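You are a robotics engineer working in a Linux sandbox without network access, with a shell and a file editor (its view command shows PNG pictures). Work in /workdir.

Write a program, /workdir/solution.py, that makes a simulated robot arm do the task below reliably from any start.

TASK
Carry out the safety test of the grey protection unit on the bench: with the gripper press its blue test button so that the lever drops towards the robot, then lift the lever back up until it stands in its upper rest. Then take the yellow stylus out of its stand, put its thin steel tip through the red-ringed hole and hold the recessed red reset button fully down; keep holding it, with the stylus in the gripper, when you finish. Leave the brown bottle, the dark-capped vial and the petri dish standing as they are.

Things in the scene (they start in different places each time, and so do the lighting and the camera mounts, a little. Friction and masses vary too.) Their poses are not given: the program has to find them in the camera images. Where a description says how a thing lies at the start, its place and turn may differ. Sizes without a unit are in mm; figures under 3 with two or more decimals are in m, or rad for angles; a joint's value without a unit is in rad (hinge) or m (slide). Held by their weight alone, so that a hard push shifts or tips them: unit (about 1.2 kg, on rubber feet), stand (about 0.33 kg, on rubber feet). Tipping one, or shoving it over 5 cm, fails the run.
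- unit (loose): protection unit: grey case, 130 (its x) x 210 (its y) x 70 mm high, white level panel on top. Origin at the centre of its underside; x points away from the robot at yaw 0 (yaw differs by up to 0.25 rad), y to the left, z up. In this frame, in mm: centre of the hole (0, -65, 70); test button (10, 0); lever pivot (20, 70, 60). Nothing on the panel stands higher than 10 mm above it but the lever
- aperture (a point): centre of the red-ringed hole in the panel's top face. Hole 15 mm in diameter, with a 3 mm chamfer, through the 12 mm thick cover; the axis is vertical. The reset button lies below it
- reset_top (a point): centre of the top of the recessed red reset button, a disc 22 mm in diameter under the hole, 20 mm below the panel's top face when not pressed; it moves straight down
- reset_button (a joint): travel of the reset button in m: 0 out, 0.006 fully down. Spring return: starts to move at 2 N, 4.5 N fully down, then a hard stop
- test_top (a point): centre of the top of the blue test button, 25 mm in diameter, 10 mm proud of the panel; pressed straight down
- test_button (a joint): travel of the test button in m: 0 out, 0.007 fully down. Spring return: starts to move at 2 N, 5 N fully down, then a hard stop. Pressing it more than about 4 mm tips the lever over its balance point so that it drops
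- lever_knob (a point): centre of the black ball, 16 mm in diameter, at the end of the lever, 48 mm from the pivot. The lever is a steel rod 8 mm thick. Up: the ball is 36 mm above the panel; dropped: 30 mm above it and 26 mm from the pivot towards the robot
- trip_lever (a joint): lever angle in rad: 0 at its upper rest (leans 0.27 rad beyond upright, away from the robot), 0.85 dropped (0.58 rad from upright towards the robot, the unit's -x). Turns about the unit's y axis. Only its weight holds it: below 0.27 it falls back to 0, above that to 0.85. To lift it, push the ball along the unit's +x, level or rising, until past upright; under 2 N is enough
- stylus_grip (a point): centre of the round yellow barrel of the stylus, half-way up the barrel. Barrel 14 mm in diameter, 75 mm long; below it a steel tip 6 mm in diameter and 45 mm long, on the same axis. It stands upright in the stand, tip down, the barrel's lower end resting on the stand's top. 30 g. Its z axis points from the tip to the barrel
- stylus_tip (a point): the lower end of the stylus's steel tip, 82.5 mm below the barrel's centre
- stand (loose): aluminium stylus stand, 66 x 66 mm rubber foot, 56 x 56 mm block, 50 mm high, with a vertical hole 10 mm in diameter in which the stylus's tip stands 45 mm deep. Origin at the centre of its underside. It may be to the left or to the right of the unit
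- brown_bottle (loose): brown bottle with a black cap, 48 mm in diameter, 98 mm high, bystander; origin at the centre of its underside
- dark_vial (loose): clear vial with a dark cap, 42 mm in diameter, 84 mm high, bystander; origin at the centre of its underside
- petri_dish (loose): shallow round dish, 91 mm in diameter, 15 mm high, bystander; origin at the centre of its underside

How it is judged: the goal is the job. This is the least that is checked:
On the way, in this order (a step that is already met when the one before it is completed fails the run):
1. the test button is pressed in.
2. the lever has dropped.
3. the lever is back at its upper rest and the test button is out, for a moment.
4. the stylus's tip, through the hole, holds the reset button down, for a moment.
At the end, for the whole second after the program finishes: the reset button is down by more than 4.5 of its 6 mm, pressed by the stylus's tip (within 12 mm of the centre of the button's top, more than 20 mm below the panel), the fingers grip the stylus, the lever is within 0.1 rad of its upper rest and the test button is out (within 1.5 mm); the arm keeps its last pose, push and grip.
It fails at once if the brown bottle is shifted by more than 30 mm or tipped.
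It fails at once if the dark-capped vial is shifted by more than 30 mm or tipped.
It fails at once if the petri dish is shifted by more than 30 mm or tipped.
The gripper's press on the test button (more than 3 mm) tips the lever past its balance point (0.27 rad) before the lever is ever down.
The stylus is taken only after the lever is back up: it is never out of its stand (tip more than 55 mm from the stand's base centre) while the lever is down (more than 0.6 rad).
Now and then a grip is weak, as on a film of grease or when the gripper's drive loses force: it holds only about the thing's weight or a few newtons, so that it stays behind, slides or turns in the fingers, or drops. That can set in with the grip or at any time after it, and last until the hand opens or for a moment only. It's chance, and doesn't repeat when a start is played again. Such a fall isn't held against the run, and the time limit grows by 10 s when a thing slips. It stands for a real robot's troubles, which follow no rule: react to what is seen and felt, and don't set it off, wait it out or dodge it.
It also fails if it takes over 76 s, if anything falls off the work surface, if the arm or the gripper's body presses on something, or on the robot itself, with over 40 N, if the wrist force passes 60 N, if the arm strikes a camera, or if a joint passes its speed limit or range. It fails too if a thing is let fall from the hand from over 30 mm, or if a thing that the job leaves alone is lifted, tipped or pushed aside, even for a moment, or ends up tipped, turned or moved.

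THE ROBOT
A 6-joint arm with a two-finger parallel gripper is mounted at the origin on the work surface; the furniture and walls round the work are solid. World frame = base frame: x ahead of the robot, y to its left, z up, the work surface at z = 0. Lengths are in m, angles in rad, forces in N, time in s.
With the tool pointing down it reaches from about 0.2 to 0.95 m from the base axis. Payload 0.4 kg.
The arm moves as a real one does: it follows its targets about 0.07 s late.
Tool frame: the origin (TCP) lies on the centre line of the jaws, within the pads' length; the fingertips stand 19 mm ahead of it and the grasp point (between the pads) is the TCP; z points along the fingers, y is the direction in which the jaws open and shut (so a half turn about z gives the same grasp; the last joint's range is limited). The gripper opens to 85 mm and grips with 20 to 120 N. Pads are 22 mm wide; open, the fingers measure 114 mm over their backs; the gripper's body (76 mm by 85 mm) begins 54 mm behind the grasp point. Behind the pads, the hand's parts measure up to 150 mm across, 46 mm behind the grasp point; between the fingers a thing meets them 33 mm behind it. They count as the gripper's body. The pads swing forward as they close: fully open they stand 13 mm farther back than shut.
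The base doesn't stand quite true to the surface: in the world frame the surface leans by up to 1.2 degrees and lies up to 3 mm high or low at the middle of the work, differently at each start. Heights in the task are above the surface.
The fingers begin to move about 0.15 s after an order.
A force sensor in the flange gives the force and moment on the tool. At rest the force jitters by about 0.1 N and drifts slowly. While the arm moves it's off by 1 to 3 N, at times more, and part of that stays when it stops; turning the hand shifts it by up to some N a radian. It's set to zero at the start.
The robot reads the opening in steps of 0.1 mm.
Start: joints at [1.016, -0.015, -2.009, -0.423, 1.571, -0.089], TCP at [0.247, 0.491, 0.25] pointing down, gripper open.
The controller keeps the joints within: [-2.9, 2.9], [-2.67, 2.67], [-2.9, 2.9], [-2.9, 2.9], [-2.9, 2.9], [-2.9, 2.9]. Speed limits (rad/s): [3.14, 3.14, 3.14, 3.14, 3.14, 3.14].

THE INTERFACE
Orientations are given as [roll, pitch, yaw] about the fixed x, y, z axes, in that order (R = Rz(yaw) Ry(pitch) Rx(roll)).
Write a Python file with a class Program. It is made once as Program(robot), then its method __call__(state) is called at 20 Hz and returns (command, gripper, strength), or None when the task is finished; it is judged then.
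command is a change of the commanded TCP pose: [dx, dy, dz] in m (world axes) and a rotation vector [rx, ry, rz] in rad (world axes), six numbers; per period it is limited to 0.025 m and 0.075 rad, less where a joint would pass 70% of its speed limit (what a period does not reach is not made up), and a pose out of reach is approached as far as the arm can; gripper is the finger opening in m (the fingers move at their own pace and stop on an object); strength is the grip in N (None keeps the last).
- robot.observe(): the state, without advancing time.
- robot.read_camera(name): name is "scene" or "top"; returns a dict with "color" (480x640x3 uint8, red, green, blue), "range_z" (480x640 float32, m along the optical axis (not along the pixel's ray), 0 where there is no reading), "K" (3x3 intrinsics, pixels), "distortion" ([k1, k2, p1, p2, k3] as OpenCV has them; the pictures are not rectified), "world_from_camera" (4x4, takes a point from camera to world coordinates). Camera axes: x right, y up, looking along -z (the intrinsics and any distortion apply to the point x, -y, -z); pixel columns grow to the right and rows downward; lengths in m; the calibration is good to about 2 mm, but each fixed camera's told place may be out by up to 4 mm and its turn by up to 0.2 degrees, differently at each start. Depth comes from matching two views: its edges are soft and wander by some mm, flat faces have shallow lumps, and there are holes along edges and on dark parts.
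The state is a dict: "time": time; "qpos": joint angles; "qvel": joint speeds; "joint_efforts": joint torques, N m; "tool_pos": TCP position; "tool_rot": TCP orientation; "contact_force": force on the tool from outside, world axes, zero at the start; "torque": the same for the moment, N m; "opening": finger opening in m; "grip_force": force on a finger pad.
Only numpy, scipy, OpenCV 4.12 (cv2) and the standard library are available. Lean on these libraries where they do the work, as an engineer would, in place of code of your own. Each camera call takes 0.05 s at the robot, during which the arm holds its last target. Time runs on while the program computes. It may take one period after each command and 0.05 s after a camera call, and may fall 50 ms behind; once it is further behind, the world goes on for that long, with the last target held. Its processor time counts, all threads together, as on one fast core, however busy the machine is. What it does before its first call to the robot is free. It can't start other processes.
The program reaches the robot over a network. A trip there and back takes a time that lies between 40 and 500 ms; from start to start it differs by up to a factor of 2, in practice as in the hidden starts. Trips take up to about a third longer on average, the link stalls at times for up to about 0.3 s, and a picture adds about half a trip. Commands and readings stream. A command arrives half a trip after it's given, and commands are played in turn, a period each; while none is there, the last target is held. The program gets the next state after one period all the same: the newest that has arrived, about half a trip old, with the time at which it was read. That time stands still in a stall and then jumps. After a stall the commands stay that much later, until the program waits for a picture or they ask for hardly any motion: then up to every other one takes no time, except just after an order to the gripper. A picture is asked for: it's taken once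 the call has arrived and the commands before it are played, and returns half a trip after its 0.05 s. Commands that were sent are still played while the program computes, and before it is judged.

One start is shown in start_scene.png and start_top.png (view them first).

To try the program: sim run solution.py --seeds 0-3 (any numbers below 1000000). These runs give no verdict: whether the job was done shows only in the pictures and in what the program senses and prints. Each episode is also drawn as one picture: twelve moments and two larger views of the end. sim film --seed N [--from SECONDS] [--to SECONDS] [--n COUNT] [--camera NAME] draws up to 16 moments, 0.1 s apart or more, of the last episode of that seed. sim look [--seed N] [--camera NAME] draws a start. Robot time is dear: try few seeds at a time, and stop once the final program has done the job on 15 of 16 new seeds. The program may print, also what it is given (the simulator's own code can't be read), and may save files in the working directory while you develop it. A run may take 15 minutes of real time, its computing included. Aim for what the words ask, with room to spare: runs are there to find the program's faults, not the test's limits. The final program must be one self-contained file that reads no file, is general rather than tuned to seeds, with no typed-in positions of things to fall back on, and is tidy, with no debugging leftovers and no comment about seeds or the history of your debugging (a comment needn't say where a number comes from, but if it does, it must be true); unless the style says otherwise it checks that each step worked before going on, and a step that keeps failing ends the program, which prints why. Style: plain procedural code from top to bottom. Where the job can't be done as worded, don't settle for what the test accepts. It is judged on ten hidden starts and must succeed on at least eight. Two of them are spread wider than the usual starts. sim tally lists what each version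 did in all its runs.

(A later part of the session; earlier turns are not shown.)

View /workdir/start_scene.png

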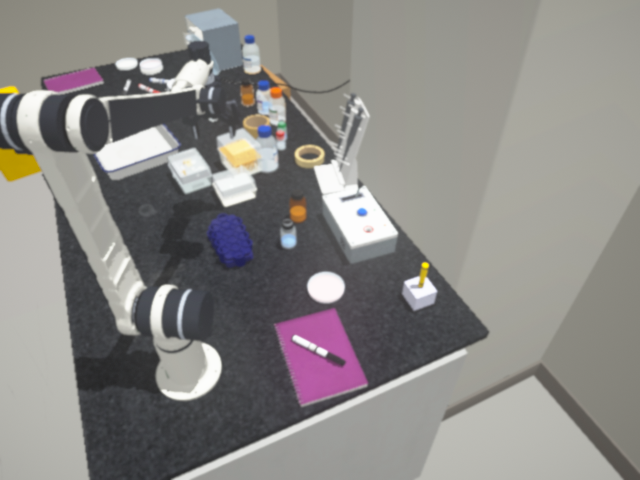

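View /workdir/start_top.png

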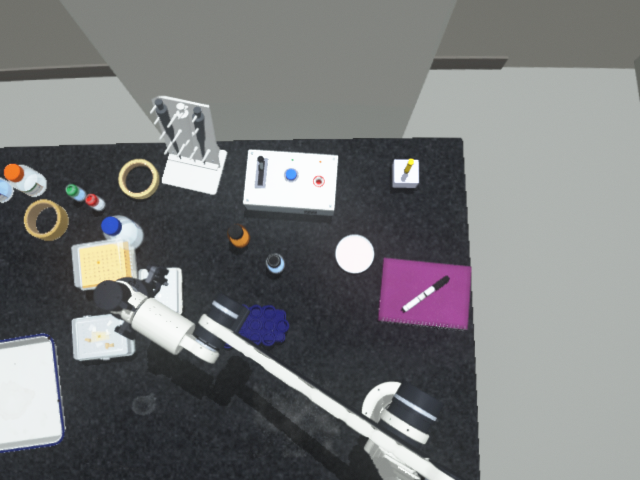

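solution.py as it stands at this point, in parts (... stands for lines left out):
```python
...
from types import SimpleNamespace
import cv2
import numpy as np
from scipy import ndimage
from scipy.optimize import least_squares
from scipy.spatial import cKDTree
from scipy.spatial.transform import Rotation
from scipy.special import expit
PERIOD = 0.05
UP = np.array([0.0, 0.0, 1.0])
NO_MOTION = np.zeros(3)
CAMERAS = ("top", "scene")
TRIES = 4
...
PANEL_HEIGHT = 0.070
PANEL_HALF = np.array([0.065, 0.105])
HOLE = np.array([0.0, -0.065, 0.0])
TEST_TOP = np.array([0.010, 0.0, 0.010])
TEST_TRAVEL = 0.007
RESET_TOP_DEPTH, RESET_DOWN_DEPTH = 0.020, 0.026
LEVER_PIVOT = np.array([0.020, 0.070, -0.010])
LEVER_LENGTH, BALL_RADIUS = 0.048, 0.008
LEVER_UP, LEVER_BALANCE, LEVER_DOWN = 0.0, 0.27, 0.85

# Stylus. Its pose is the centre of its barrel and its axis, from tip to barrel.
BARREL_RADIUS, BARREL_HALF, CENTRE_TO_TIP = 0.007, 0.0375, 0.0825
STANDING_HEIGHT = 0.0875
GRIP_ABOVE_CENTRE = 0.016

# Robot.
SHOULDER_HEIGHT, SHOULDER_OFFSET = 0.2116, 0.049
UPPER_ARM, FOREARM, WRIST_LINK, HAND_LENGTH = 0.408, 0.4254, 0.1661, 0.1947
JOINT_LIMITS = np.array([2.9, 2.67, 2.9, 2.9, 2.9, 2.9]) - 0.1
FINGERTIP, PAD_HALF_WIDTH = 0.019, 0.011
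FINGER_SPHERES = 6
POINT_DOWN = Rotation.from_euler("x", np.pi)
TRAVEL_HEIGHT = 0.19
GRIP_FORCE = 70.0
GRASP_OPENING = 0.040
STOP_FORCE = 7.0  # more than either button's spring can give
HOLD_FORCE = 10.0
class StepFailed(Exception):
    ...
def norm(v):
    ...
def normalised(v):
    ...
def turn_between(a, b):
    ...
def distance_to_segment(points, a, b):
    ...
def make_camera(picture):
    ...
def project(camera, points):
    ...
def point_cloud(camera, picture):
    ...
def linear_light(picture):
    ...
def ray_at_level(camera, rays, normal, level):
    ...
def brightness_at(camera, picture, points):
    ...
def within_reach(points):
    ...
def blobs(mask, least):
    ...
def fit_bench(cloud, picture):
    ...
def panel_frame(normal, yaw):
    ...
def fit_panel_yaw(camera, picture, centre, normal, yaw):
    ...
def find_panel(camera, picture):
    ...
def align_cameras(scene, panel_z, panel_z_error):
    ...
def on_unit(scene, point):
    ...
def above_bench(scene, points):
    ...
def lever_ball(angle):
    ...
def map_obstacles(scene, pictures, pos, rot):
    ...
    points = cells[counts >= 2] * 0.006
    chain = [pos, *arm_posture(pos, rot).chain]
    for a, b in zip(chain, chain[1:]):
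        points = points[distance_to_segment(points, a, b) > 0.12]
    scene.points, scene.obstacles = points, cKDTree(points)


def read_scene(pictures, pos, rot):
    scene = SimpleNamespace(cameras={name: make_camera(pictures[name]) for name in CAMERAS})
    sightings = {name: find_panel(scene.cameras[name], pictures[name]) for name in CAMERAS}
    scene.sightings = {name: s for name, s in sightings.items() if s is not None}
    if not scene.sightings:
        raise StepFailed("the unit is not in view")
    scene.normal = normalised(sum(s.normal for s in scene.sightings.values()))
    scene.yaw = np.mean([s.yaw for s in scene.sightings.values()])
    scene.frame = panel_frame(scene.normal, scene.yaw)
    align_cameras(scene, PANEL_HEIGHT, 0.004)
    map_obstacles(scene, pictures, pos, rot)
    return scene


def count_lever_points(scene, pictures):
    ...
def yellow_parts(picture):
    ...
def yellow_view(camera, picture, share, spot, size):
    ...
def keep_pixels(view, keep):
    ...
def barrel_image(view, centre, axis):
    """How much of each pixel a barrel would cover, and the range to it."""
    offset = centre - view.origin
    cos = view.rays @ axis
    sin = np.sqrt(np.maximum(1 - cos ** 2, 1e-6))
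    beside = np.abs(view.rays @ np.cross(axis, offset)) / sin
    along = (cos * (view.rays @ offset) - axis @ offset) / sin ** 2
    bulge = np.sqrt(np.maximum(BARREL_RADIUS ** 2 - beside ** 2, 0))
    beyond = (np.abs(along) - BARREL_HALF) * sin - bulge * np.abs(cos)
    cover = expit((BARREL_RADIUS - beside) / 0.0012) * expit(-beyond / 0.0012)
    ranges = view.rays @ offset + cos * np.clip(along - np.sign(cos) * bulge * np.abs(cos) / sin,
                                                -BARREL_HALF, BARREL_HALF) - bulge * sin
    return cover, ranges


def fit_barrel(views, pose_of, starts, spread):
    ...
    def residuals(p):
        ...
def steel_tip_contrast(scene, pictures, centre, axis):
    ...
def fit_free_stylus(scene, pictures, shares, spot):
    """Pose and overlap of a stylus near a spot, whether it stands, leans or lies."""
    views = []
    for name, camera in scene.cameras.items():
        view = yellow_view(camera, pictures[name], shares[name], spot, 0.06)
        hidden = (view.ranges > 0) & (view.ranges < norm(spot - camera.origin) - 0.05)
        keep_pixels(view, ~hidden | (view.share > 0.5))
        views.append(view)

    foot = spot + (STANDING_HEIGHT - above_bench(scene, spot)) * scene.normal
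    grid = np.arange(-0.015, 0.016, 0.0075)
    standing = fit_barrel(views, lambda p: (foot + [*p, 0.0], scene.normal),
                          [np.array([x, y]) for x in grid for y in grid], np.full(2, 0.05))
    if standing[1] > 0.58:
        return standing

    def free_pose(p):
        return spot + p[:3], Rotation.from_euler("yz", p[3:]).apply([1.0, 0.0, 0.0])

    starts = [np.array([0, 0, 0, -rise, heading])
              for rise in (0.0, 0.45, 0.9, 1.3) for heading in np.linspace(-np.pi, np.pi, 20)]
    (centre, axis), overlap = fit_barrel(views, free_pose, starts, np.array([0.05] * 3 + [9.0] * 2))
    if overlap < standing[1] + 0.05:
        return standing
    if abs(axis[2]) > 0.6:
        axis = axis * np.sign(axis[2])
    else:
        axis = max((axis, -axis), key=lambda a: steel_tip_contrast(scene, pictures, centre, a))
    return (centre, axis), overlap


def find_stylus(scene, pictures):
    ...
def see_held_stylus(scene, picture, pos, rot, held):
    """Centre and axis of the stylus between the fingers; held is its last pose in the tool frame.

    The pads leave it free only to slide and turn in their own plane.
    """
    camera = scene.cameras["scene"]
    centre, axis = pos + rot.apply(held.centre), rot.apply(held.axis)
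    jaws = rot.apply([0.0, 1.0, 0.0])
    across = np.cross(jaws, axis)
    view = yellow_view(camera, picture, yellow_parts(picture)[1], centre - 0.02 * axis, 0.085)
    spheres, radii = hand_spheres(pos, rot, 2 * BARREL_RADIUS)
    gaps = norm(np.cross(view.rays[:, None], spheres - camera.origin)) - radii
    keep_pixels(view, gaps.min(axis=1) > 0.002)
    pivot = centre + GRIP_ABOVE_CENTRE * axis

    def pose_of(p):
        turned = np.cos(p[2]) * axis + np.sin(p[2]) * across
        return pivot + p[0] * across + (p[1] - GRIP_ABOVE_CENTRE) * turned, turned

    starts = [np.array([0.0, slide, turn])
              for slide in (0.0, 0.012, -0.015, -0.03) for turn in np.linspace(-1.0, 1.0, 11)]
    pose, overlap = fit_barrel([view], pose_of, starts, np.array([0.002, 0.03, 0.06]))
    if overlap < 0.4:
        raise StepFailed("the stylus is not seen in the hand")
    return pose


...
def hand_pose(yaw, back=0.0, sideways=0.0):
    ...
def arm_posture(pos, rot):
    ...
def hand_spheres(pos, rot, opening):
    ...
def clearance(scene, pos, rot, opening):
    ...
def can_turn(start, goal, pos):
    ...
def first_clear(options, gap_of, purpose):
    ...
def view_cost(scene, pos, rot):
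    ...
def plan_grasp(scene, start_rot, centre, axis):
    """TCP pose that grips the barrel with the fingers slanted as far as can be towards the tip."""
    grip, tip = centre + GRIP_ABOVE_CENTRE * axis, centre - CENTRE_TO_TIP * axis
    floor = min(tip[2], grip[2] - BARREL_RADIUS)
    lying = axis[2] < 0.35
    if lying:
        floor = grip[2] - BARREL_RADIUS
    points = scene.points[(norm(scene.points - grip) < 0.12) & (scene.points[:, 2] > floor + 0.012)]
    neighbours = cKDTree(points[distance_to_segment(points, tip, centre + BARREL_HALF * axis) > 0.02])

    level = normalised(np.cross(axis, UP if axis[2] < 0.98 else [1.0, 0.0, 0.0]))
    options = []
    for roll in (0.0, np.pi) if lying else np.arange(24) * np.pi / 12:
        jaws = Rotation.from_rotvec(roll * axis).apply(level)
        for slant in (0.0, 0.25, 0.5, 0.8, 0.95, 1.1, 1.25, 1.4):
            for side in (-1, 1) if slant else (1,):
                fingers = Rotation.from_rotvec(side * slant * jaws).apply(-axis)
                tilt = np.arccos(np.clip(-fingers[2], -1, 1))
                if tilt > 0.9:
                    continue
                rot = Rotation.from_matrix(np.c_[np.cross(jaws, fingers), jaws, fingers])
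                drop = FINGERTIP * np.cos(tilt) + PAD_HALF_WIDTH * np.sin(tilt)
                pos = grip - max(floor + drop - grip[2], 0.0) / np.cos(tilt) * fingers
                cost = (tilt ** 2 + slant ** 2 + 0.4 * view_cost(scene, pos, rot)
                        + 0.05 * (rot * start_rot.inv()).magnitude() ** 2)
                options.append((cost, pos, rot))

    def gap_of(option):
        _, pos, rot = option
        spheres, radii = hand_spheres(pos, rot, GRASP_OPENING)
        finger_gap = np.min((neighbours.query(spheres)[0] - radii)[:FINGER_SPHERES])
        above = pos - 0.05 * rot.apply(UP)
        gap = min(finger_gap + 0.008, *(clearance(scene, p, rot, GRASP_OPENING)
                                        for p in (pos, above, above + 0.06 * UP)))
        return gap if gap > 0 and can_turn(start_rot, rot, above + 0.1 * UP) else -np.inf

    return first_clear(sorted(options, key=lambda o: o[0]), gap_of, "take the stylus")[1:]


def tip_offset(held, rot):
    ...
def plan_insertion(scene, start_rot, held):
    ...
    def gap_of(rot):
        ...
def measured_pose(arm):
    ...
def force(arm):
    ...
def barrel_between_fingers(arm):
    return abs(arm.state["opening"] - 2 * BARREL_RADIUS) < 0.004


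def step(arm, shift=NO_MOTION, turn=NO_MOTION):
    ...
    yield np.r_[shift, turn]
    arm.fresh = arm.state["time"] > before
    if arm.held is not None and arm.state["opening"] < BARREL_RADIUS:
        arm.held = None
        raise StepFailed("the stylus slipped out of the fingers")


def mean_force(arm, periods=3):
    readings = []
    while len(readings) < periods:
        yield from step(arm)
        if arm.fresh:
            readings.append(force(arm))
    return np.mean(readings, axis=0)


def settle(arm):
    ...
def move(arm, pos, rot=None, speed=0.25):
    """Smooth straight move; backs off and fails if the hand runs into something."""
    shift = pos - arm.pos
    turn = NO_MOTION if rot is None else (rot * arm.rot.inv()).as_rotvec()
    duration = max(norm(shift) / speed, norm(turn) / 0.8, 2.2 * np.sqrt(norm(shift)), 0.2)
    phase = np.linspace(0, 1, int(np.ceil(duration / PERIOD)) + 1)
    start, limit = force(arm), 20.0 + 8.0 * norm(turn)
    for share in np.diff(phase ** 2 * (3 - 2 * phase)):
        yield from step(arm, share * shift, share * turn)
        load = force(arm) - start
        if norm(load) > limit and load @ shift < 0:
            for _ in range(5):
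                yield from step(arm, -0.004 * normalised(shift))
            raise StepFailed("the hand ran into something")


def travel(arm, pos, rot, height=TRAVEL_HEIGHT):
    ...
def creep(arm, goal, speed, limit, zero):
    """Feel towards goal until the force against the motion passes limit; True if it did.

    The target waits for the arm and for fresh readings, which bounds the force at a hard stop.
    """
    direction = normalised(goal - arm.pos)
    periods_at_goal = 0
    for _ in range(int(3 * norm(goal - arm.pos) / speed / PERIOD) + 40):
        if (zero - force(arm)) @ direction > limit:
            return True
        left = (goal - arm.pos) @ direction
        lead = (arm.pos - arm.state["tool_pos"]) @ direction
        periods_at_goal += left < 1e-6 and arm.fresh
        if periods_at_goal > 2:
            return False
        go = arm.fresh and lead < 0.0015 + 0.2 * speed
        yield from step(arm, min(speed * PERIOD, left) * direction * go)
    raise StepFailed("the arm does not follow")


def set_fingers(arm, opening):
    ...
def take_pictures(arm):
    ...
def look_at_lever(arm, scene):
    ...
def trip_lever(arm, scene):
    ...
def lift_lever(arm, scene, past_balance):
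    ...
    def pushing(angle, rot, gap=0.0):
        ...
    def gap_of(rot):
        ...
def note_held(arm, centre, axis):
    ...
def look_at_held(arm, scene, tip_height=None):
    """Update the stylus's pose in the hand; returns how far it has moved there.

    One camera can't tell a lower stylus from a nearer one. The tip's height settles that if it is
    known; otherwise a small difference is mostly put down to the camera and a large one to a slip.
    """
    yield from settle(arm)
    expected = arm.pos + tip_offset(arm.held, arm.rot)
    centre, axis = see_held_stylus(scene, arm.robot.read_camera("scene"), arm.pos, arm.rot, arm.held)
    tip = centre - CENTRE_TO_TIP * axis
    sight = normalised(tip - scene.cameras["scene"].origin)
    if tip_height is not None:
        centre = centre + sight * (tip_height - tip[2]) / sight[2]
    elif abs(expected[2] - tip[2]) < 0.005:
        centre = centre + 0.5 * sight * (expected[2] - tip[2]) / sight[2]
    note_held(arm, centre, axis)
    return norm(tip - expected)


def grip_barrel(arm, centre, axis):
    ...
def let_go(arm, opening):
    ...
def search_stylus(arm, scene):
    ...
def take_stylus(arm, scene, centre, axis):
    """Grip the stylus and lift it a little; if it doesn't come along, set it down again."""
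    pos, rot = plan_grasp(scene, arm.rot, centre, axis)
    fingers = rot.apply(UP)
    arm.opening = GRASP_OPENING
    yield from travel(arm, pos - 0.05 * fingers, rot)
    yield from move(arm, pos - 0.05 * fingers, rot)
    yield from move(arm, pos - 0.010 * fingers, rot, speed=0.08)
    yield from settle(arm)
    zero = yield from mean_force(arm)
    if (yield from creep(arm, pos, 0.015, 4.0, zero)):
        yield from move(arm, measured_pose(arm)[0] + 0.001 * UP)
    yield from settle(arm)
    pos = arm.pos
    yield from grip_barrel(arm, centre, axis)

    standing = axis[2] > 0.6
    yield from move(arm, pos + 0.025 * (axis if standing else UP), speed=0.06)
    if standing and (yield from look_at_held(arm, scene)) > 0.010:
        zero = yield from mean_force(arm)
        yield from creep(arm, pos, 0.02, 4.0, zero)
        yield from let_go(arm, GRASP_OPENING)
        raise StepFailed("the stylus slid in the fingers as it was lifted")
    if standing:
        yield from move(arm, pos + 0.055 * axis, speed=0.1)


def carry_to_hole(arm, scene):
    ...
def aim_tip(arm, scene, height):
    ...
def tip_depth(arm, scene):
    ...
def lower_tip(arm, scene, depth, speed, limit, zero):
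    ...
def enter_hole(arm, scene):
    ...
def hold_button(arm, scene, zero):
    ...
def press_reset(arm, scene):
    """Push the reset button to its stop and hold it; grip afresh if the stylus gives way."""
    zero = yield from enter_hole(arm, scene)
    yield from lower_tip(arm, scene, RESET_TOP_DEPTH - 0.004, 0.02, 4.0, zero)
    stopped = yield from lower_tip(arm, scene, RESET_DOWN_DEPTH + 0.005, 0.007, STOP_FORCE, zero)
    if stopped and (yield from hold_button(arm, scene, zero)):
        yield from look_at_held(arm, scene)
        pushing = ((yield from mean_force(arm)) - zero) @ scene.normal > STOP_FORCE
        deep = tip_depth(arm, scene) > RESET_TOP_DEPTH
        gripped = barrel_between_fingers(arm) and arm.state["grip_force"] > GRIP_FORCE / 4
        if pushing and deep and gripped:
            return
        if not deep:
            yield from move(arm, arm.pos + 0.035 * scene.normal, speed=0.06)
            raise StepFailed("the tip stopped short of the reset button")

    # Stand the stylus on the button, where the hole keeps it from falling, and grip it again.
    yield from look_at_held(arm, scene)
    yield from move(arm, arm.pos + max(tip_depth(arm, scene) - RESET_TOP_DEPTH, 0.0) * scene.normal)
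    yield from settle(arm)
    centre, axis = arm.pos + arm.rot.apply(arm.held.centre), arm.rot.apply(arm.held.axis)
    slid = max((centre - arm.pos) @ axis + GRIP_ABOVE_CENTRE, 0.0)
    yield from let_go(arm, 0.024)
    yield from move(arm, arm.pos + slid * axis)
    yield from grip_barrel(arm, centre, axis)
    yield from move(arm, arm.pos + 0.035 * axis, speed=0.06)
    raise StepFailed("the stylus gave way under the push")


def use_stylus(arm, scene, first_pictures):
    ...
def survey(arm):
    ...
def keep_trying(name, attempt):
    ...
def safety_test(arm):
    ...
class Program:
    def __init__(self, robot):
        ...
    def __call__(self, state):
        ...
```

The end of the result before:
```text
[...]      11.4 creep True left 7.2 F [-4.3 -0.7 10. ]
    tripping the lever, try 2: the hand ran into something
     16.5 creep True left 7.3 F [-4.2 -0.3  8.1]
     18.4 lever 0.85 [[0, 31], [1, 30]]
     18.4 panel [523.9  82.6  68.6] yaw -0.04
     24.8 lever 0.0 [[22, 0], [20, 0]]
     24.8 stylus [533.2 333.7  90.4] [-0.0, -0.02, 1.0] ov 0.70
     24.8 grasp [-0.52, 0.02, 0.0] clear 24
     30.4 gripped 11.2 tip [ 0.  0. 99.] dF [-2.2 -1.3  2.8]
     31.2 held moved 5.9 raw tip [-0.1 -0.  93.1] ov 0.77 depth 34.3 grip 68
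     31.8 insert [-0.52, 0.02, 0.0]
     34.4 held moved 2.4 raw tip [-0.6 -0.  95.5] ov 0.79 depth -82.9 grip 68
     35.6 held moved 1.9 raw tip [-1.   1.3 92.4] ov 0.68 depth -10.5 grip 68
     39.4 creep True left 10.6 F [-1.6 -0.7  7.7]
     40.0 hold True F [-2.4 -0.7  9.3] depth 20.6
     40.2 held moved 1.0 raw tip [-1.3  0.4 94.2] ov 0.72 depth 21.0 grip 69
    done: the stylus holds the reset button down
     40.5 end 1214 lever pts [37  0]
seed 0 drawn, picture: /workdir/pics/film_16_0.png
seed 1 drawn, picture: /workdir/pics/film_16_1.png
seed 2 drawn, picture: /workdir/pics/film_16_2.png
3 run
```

```bash
cd /workdir; cat > vh.py <<'E'
import pickle,sys,cv2,numpy as np, solution as S
rows=[]
for f in sys.argv[1:]:
  L=pickle.load(open('ex/r%s.pkl'%f,'rb'));sc=L['scene'];cam=sc.cameras['scene'];h0=L['held'][0][3]
  r1=[];r2=[]
  for pic,pos,rot,held,(c,ax) in (L['held']+L['held'][-1:]*5)[:5]:
    u,v=S.project(cam,c-.03*ax).astype(int);cr=lambda im:cv2.resize(im[v-20:v+20,u-20:u+20],None,fx=9,fy=9,interpolation=cv2.INTER_NEAREST)
    im=cr(pic['color'][...,::-1]);sh=cv2.cvtColor(cr((S.yellow_parts(pic)[1]*255).astype(np.uint8)),cv2.COLOR_GRAY2BGR)
    c0,a0=pos+rot.apply(h0.centre),rot.apply(h0.axis)
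    for I in(im,sh):
      for col,pts in(((255,0,0),[c,c-.0375*ax,c-.0825*ax]),((0,0,255),[c0,c0-.0375*a0,c0-.0825*a0]),((0,200,0),[S.on_unit(sc,S.HOLE)])):
        for q in S.project(cam,np.array(pts)): cv2.circle(I,tuple(((q-[u-20,v-20]+.5)*9).astype(int)),2,col,-1)
    r1.append(im);r2.append(sh)
  rows+=[np.hstack(r1),np.hstack(r2)]
cv2.imwrite('a.png',np.vstack(rows))
E
python3 vh.py 1209 1214
```

View /workdir/a.png

View /workdir/pics/film_16_2.png

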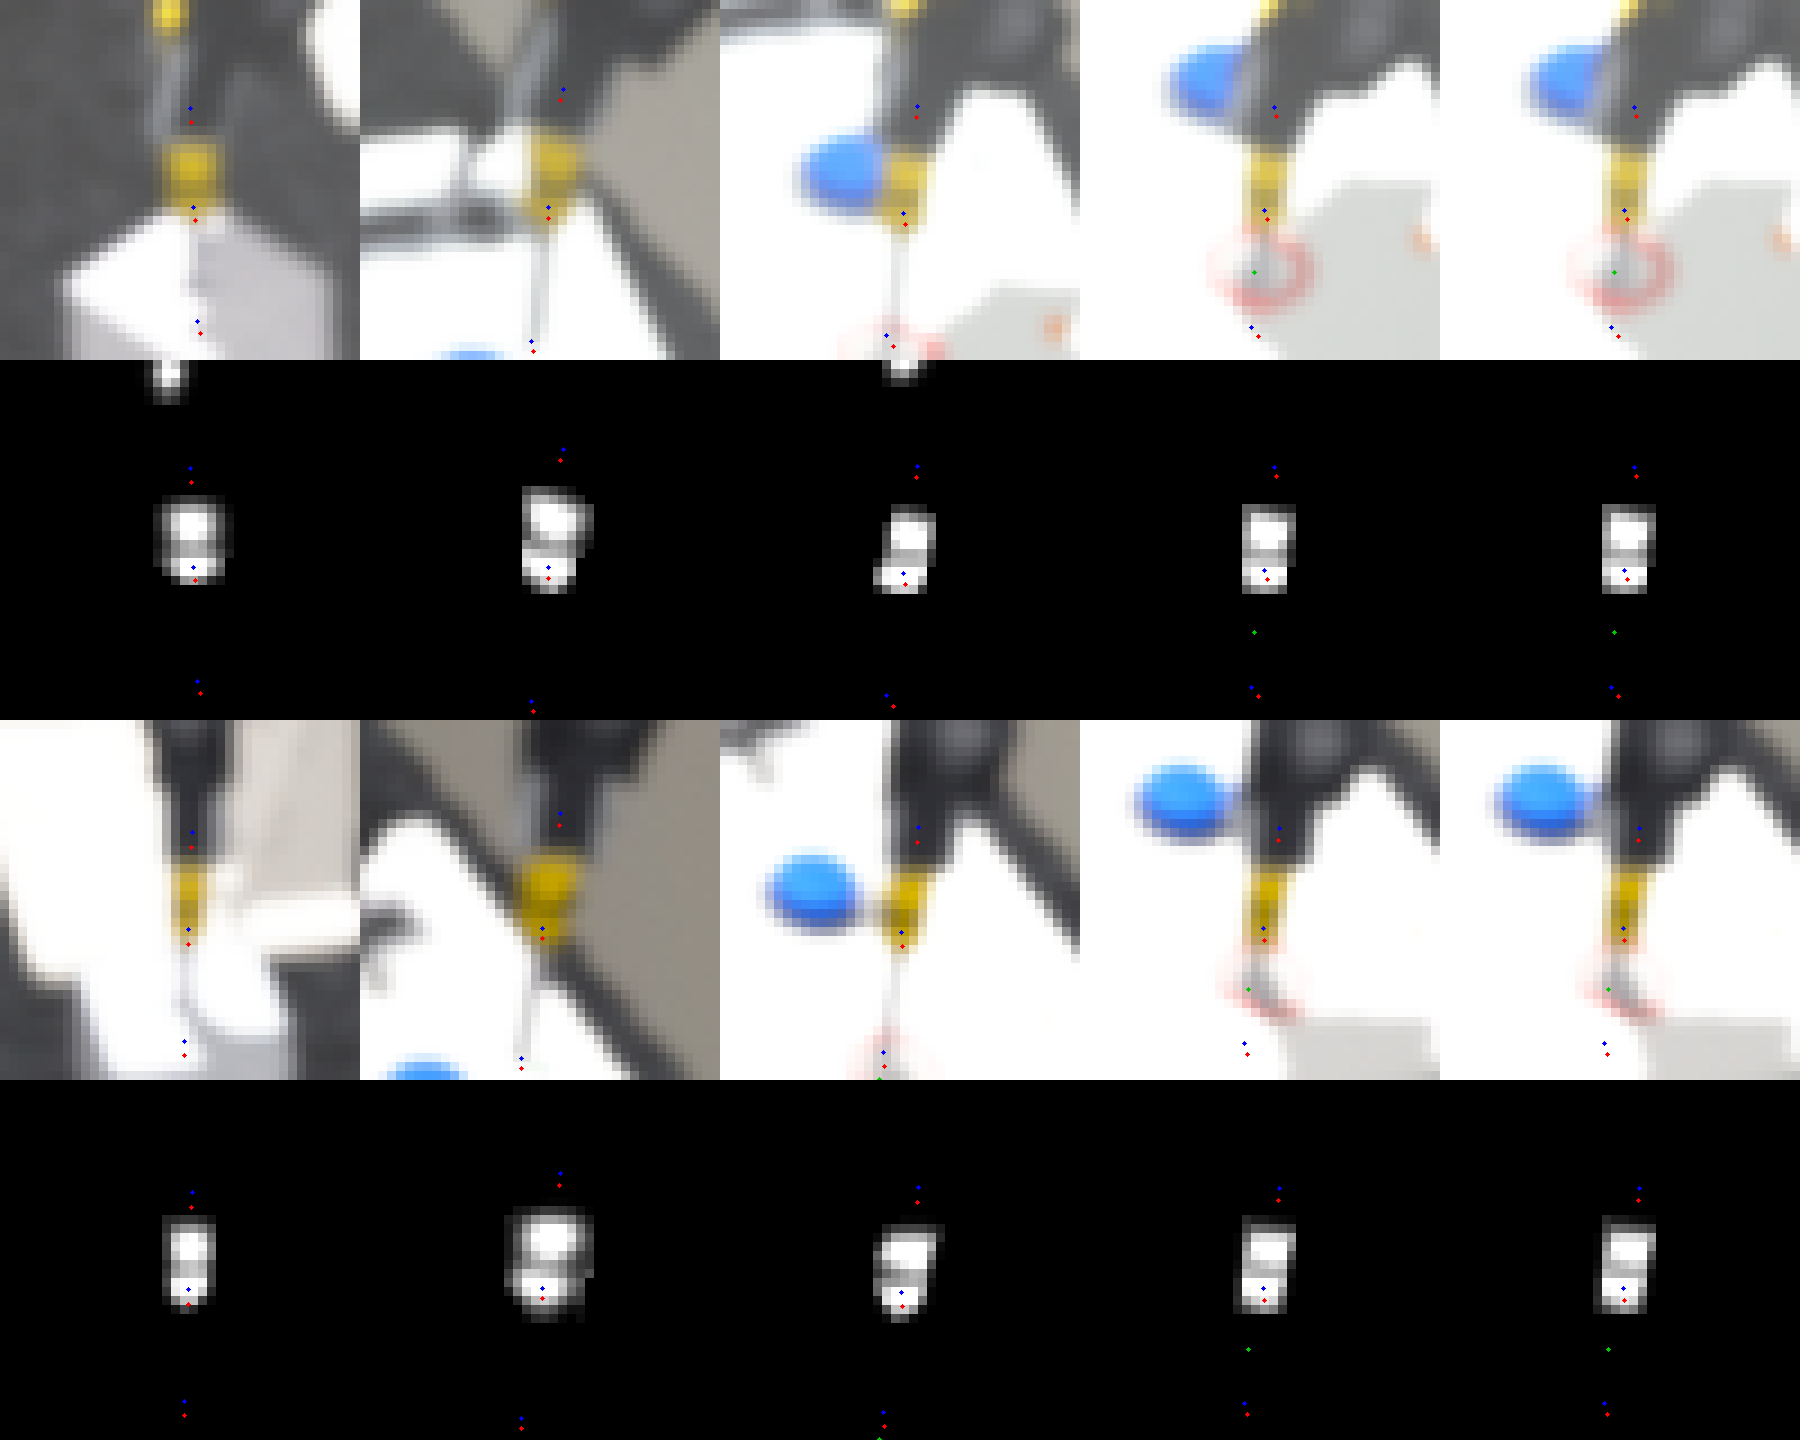

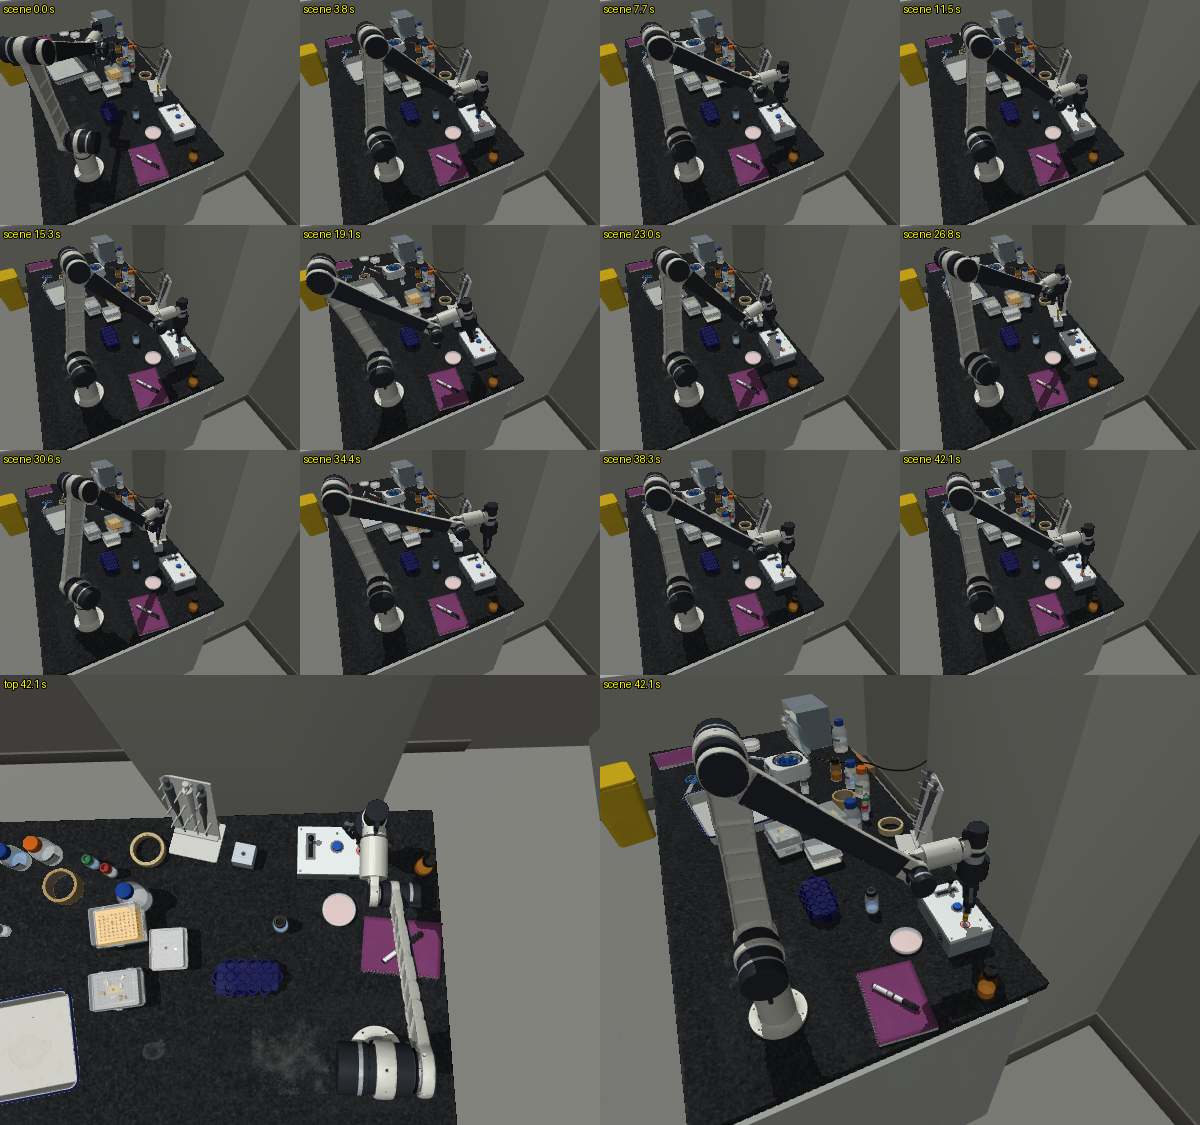

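```bash
cd /workdir; python3 - <<'E'
s=open('solution.py').read()
def R(a,b):
    global s
    assert s.count(a)==1,(a,s.count(a)); s=s.replace(a,b)
R("STANDING_HEIGHT = 0.0875\n","BARREL_TAPER = 0.005  # at the barrel's lower end, too slim to show in the pictures\nSTANDING_HEIGHT = 0.0875\n")
R("""    offset = centre - view.origin
    cos""","""    offset = centre + BARREL_TAPER / 2 * axis - view.origin
    half = BARREL_HALF - BARREL_TAPER / 2
    cos""")
R("(np.abs(along) - BARREL_HALF) * sin","(np.abs(along) - half) * sin")
R("""    ranges = view.rays @ offset + cos * np.clip(along - np.sign(cos) * bulge * np.abs(cos) / sin,
                                                -BARREL_HALF, BARREL_HALF) - bulge * sin
""","""    ranges = view.rays @ offset + cos * np.clip(along - bulge * cos / sin, -half, half) - bulge * sin
""")
R("""    if abs(axis[2]) > 0.6:
        axis = axis * np.sign(axis[2])
    else:
        axis = max((axis, -axis), key=lambda a: steel_tip_contrast(scene, pictures, centre, a))
    return (centre, axis), overlap
""","""    poses = [(centre, axis), (centre + BARREL_TAPER * axis, -axis)]
    if abs(axis[2]) > 0.6:
        return max(poses, key=lambda pose: pose[1][2]), overlap
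    return max(poses, key=lambda pose: steel_tip_contrast(scene, pictures, *pose)), overlap
""")
R("""    centre, axis = pos + rot.apply(held.centre), rot.apply(held.axis)
    jaws""","""    centre, axis = pos + rot.apply(held.centre * [1, 0, 1]), rot.apply(held.axis)
    jaws""")
R("""    if tip_height is not None:
        centre = centre + sight * (tip_height - tip[2]) / sight[2]
    elif abs(expected[2] - tip[2]) < 0.005:
        centre = centre + 0.5 * sight * (expected[2] - tip[2]) / sight[2]
""","""    if tip_height is not None:
        centre = centre + sight * (tip_height - tip[2]) / sight[2]
    elif abs(expected[2] - tip[2]) < 0.005:
        centre = centre + sight * [0.5, 0.5, 1.0] * (expected[2] - tip[2]) / sight[2]
""")
R("return abs(arm.state[\"opening\"] - 2 * BARREL_RADIUS) < 0.004","return 0.009 < arm.state[\"opening\"] < 0.017  # the pads give a little under the grip")
R("""def mean_force(arm, periods=3):""","""def mean_force(arm, periods=3):""")
R("""        load = force(arm) - start
        if norm(load) > limit and load @ shift < 0:
""","""        load = force(arm) - start
        if norm(load) > limit and load @ shift < 0 and norm(force(arm)) > norm(start):
""")
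R("""        if (zero - force(arm)) @ direction > limit:
            return True
""","""        load = (zero - force(arm)) @ direction / limit
        if load > 1:
            return True
""")
R("""        yield from step(arm, min(speed * PERIOD, left) * direction * go)""","""        pace = speed * np.clip(1.3 - 1.4 * load, 0.3, 1.0)
        yield from step(arm, min(pace * PERIOD, left) * direction * go)""")
R("int(3 * norm(goal","int(5 * norm(goal")
R("RESET_DOWN_DEPTH + 0.005","RESET_DOWN_DEPTH + 0.006")
R("""    points = scene.points[(norm(scene.points - grip) < 0.12) & (scene.points[:, 2] > floor + 0.012)]
    neighbours = cKDTree(points[distance_to_segment(points, tip, centre + BARREL_HALF * axis) > 0.02])
""","""    neighbours = cKDTree(scene.points[(norm(scene.points - grip) < 0.12) & (scene.points[:, 2] > floor + 0.012)])
""")
R("""    floor = min(tip[2], grip[2] - BARREL_RADIUS)
    lying = axis[2] < 0.35
    if lying:
        floor = grip[2] - BARREL_RADIUS
""","""    lying = axis[2] < 0.35
    floor = grip[2] - BARREL_RADIUS if lying else tip[2]
""")
R("""def read_scene(""","""def unmap_stylus(scene, centre, axis):
    gaps = distance_to_segment(scene.points, centre - CENTRE_TO_TIP * axis, centre + BARREL_HALF * axis)
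    scene.points = scene.points[gaps > 0.022]
    scene.obstacles = cKDTree(scene.points)


def read_scene(""")
R("""    pos, rot = plan_grasp(""","""    unmap_stylus(scene, centre, axis)
    pos, rot = plan_grasp(""")
open('solution.py','w').write(s)
E
cat solution.py tail.py > dev.py; sim run dev.py --seeds 1,3,4,5,6,7
```

```text
seed 1: ran (32.8 s, 0.44 s of it while the program computed)
  peaks (forces smoothed over 0.04 s; joint_speed as a share of its limit): {'wrist_N': 10.65, 'joint_speed': 0.5}
  printed:
      0.0 panel [486.9  79.4  67. ] yaw 0.22
      6.8 creep True left 10.0 F [-2.7  2.2  8. ]
      8.6 lever 0.85 [[0, 40], [0, 34]]
      8.6 panel [486.4  79.1  68.8] yaw 0.22
     15.0 lever 0.0 [[33, 2], [42, 3]]
     15.0 stylus [551.4 268.   85.6] [0.02, -0.0, 1.0] ov 0.76
     15.0 grasp [-0.52, -0.01, 0.02] clear 67
     20.4 gripped 11.2 tip [ 0.3  0.  99. ] dF [-0.6 -0.2  0.9]
     21.1 held moved 2.8 raw tip [  2.1  -0.  101.2] ov 0.76 depth 40.2 grip 68
     21.7 insert [-0.52, -0.01, 0.03]
     24.0 held moved 2.0 raw tip [  1.1  -0.  100.2] ov 0.79 depth -65.2 grip 68
     25.0 held moved 2.3 raw tip [  0.6  -0.  101.2] ov 0.81 depth -9.6 grip 68
     30.0 creep True left 5.6 F [-0.6 -0.4  7.2]
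     30.6 hold True F [-1.6 -0.2  8.5] depth 26.5
     30.9 held moved 3.3 raw tip [  1.1   0.  102.1] ov 0.76 depth 26.5 grip 69
    done: the stylus holds the reset button down
     31.2 end 1317 lever pts [53  1]
seed 3: ran (52.3 s, 0.69 s of it while the program computed)
  peaks (forces smoothed over 0.04 s; joint_speed as a share of its limit): {'wrist_N': 8.66, 'joint_speed': 0.41}
  printed:
      0.0 panel [502.8 231.4  70.3] yaw -0.01
      6.1 creep True left 8.0 F [-0.7 -0.   7.4]
      7.9 lever 0.85 [[0, 24], [0, 25]]
      7.9 panel [502.8 231.4  70.2] yaw -0.01
     14.4 lever 0.0 [[37, 0], [45, 0]]
     14.4 stylus [571.4 -47.9  88. ] [-0.02, -0.0, 1.0] ov 0.74
     14.4 grasp [-0.79, 0.02, -0.01] clear 40
     19.6 gripped 11.2 tip [-0.1  0.  98.8] dF [-0.  -0.2  1.5]
     20.3 held moved 5.1 raw tip [ -3.4  -0.  102.7] ov 0.82 depth 40.2 grip 68
     20.8 insert [-0.61, 0.01, -0.03]
     22.8 held moved 5.7 raw tip [ -2.8  -0.  104.2] ov 0.80 depth -28.2 grip 68
     23.4 held moved 0.3 raw tip [ -3.  -0. 104.] ov 0.79 depth -9.4 grip 68
     28.7 creep False left 2.1 F [ 0.6 -0.2  3.7]
     28.9 held moved 0.8 raw tip [ -2.5   0.  104.8] ov 0.78 depth 30.6 grip 68
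    pressing reset, try 1: the fingers did not close on the barrel
     34.6 stylus [461.5 172.7 112.8] [-0.65, 0.1, 0.75] ov 0.76
     34.6 grasp [-0.16, 0.0, -0.47] clear 71
     40.0 gripped 11.2 tip [23.6  0.  95.8] dF [ 0.5 -0.   0.5]
     40.6 held moved 3.5 raw tip [23.8 -0.  99.2] ov 0.75 depth -0.1 grip 68
     41.1 insert [-0.5, 0.01, 0.25]
     43.1 held moved 4.0 raw tip [25.7 -0.  99.9] ov 0.80 depth -38.5 grip 68
     43.8 held moved 4.7 raw tip [ 24.6   0.  100.5] ov 0.81 depth -10.0 grip 68
     44.3 held moved 3.8 raw tip [25.3  0.  99.1] ov 0.79 depth -9.3 grip 68
     49.5 creep True left 4.3 F [-0.2 -0.3  7. ]
     50.3 hold True F [-0.4 -0.8  8.2] depth 27.9
     50.5 held moved 4.3 raw tip [ 25.5   0.  100.3] ov 0.80 depth 27.9 grip 69
    done: the stylus holds the reset button down
     50.8 end 1312 lever pts [34  0]
seed 4: ran (36.25 s, 0.49 s of it while the program computed)
  peaks (forces smoothed over 0.04 s; joint_speed as a share of its limit): {'wrist_N': 11.06, 'joint_speed': 0.31}
  printed:
      0.0 panel [517.7  83.3  71.8] yaw -0.21
      6.8 creep True left 8.5 F [-3.6 -1.   8. ]
      8.6 lever 0.85 [[0, 44], [0, 53]]
      8.6 panel [517.6  83.3  72.3] yaw -0.21
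     14.8 lever 0.0 [[8, 0], [13, 1]]
     14.8 stylus [393.9 393.3  90.9] [0.01, 0.0, 1.0] ov 0.68
     14.8 grasp [-0.26, -0.01, 0.01] clear 78
     20.4 gripped 11.2 tip [ 0.   0.  98.8] dF [-0.6 -0.4  1.7]
     21.1 held moved 3.8 raw tip [ -0.6   0.  102.5] ov 0.82 depth 40.2 grip 68
     21.6 insert [-0.61, -0.01, 0.01]
     24.2 held moved 5.3 raw tip [  3.3  -0.  101.3] ov 0.65 depth -36.7 grip 68
     24.9 held moved 5.1 raw tip [  1.3  -0.  103.3] ov 0.62 depth -10.3 grip 68
     25.7 held moved 7.6 raw tip [ 2.2  0.  91.6] ov 0.69 depth -16.7 grip 68
     26.3 held moved 13.0 raw tip [  0.8  -0.  104.5] ov 0.69 depth 1.8 grip 68
     27.0 held moved 1.5 raw tip [ -0.4  -0.  103.6] ov 0.62 depth -7.8 grip 68
     32.8 creep True left 0.4 F [-1.4  0.2  7.3]
     33.8 hold True F [-2.   0.1  8.1] depth 32.3
     34.3 held moved 2.3 raw tip [  1.7   0.  103.9] ov 0.72 depth 32.3 grip 69
    done: the stylus holds the reset button down
     34.6 end 1316 lever pts [7 0]
seed 5: ran (35.05 s, 0.48 s of it while the program computed)
  peaks (forces smoothed over 0.04 s; joint_speed as a share of its limit): {'wrist_N': 11.02, 'joint_speed': 0.29}
  printed:
      0.0 panel [479.8 252.8  69.4] yaw -0.11
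      6.4 creep True left 9.3 F [-1.7 -0.3  7.9]
      8.2 lever 0.85 [[0, 39], [0, 40]]
      8.2 panel [479.5 252.4  70.6] yaw -0.11
     14.4 lever 0.0 [[46, 0], [36, 0]]
     14.4 stylus [ 455.4 -123.5   81.4] [0.0, -0.02, 1.0] ov 0.70
     14.4 grasp [-0.52, 0.01, 0.01] clear 79
     20.1 gripped 11.2 tip [ 0.1 -0.  98.4] dF [-0.   0.3  1.7]
     20.7 held moved 5.3 raw tip [  5.2   0.  100. ] ov 0.82 depth 40.1 grip 68
     21.3 insert [-0.52, 0.01, 0.05]
     23.7 held moved 3.2 raw tip [ 7.8 -0.  99.8] ov 0.74 depth -27.8 grip 68
     24.3 held moved 1.9 raw tip [ 7.6 -0.  99.8] ov 0.68 depth -10.7 grip 68
     25.9 creep True left 5.5 F [-0.8 -0.1  3.1]
     26.1 held moved 4.8 raw tip [  4.5   0.  101.8] ov 0.75 depth 1.0 grip 68
     31.6 creep True left 5.6 F [-0.2 -0.8  7.2]
     33.0 hold True F [-1.1 -1.   8.4] depth 26.7
     33.2 held moved 5.9 raw tip [  2.5   0.  101.2] ov 0.77 depth 26.8 grip 69
    done: the stylus holds the reset button down
     33.4 end 1314 lever pts [32  0]
seed 6: ran (33.06 s, 0.42 s of it while the program computed)
  peaks (forces smoothed over 0.04 s; joint_speed as a share of its limit): {'wrist_N': 9.41, 'joint_speed': 0.24}
  printed:
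      0.0 panel [536.8 201.7  72.1] yaw 0.04
      6.9 creep True left 7.0 F [-2.1 -2.   7.2]
      8.7 lever 0.85 [[1, 31], [0, 28]]
      8.7 panel [537.1 201.9  71. ] yaw 0.04
     15.1 lever 0.0 [[33, 0], [32, 0]]
     15.1 stylus [ 424.6 -117.6   89. ] [0.01, -0.0, 1.0] ov 0.74
     15.1 grasp [-0.52, -0.0, 0.01] clear 76
     20.4 gripped 11.2 tip [-0.  -0.  98.3] dF [-0.5  0.7  1.4]
     21.1 held moved 1.7 raw tip [-1.5 -0.  97.4] ov 0.75 depth 40.1 grip 68
     21.6 insert [-0.52, -0.0, -0.0]
     23.7 held moved 0.8 raw tip [-2.2 -0.  98.4] ov 0.73 depth -32.4 grip 68
     24.4 held moved 1.6 raw tip [-1.  -0.  97.4] ov 0.63 depth -10.2 grip 68
     29.3 creep True left 5.0 F [-1.8 -0.5  7.2]
     31.0 hold True F [-2.5 -0.6  8.7] depth 27.2
     31.2 held moved 2.2 raw tip [-2.8 -0.  99.5] ov 0.72 depth 27.2 grip 69
    done: the stylus holds the reset button down
     31.5 end 1345 lever pts [38  0]
seed 7: ran (33.56 s, 0.42 s of it while the program computed)
  peaks (forces smoothed over 0.04 s; joint_speed as a share of its limit): {'wrist_N': 8.31, 'joint_speed': 0.42}
  printed:
      0.0 panel [453.6  51.9  68. ] yaw 0.19
      6.7 creep True left 10.2 F [1.  0.2 7.7]
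      8.4 lever 0.85 [[0, 35], [0, 37]]
      8.4 panel [453.2  51.6  70. ] yaw 0.19
     14.8 lever 0.0 [[32, 3], [31, 1]]
     14.8 stylus [399.4 360.4  92.6] [-0.01, -0.02, 1.0] ov 0.71
     14.8 grasp [-0.26, 0.02, -0.0] clear 80
     20.4 gripped 11.2 tip [-0.1  0.  98.7] dF [0.3 0.2 1.5]
     21.0 held moved 3.2 raw tip [  0.4  -0.  101.9] ov 0.83 depth 40.3 grip 68
     21.6 insert [-0.61, 0.02, 0.0]
     24.3 held moved 3.0 raw tip [ -0.5   0.  101. ] ov 0.78 depth -70.2 grip 68
     25.3 held moved 6.6 raw tip [-0.7  0.  92.3] ov 0.67 depth -17.4 grip 68
     25.8 held moved 7.3 raw tip [-1.4  0.  99.5] ov 0.67 depth -1.8 grip 68
     26.4 held moved 7.1 raw tip [-1.  -0.  92.4] ov 0.65 depth -15.9 grip 68
     26.9 held moved 0.6 raw tip [-1.4  0.  92. ] ov 0.69 depth -13.6 grip 68
     30.7 creep True left 12.0 F [-1.4  0.6  7.3]
     31.5 hold True F [-2.2  0.5  8.3] depth 20.1
     31.7 held moved 8.5 raw tip [ -1.9   0.  101. ] ov 0.73 depth 28.6 grip 69
    done: the stylus holds the reset button down
     32.0 end 1353 lever pts [42  1]
seed 1 drawn, picture: /workdir/pics/film_22_1.png
seed 3 drawn, picture: /workdir/pics/film_22_3.png
seed 4 drawn, picture: /workdir/pics/film_22_4.png
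seed 5 drawn, picture: /workdir/pics/film_22_5.png
seed 6 drawn, picture: /workdir/pics/film_22_6.png
seed 7 drawn, picture: /workdir/pics/film_22_7.png
6 run
```

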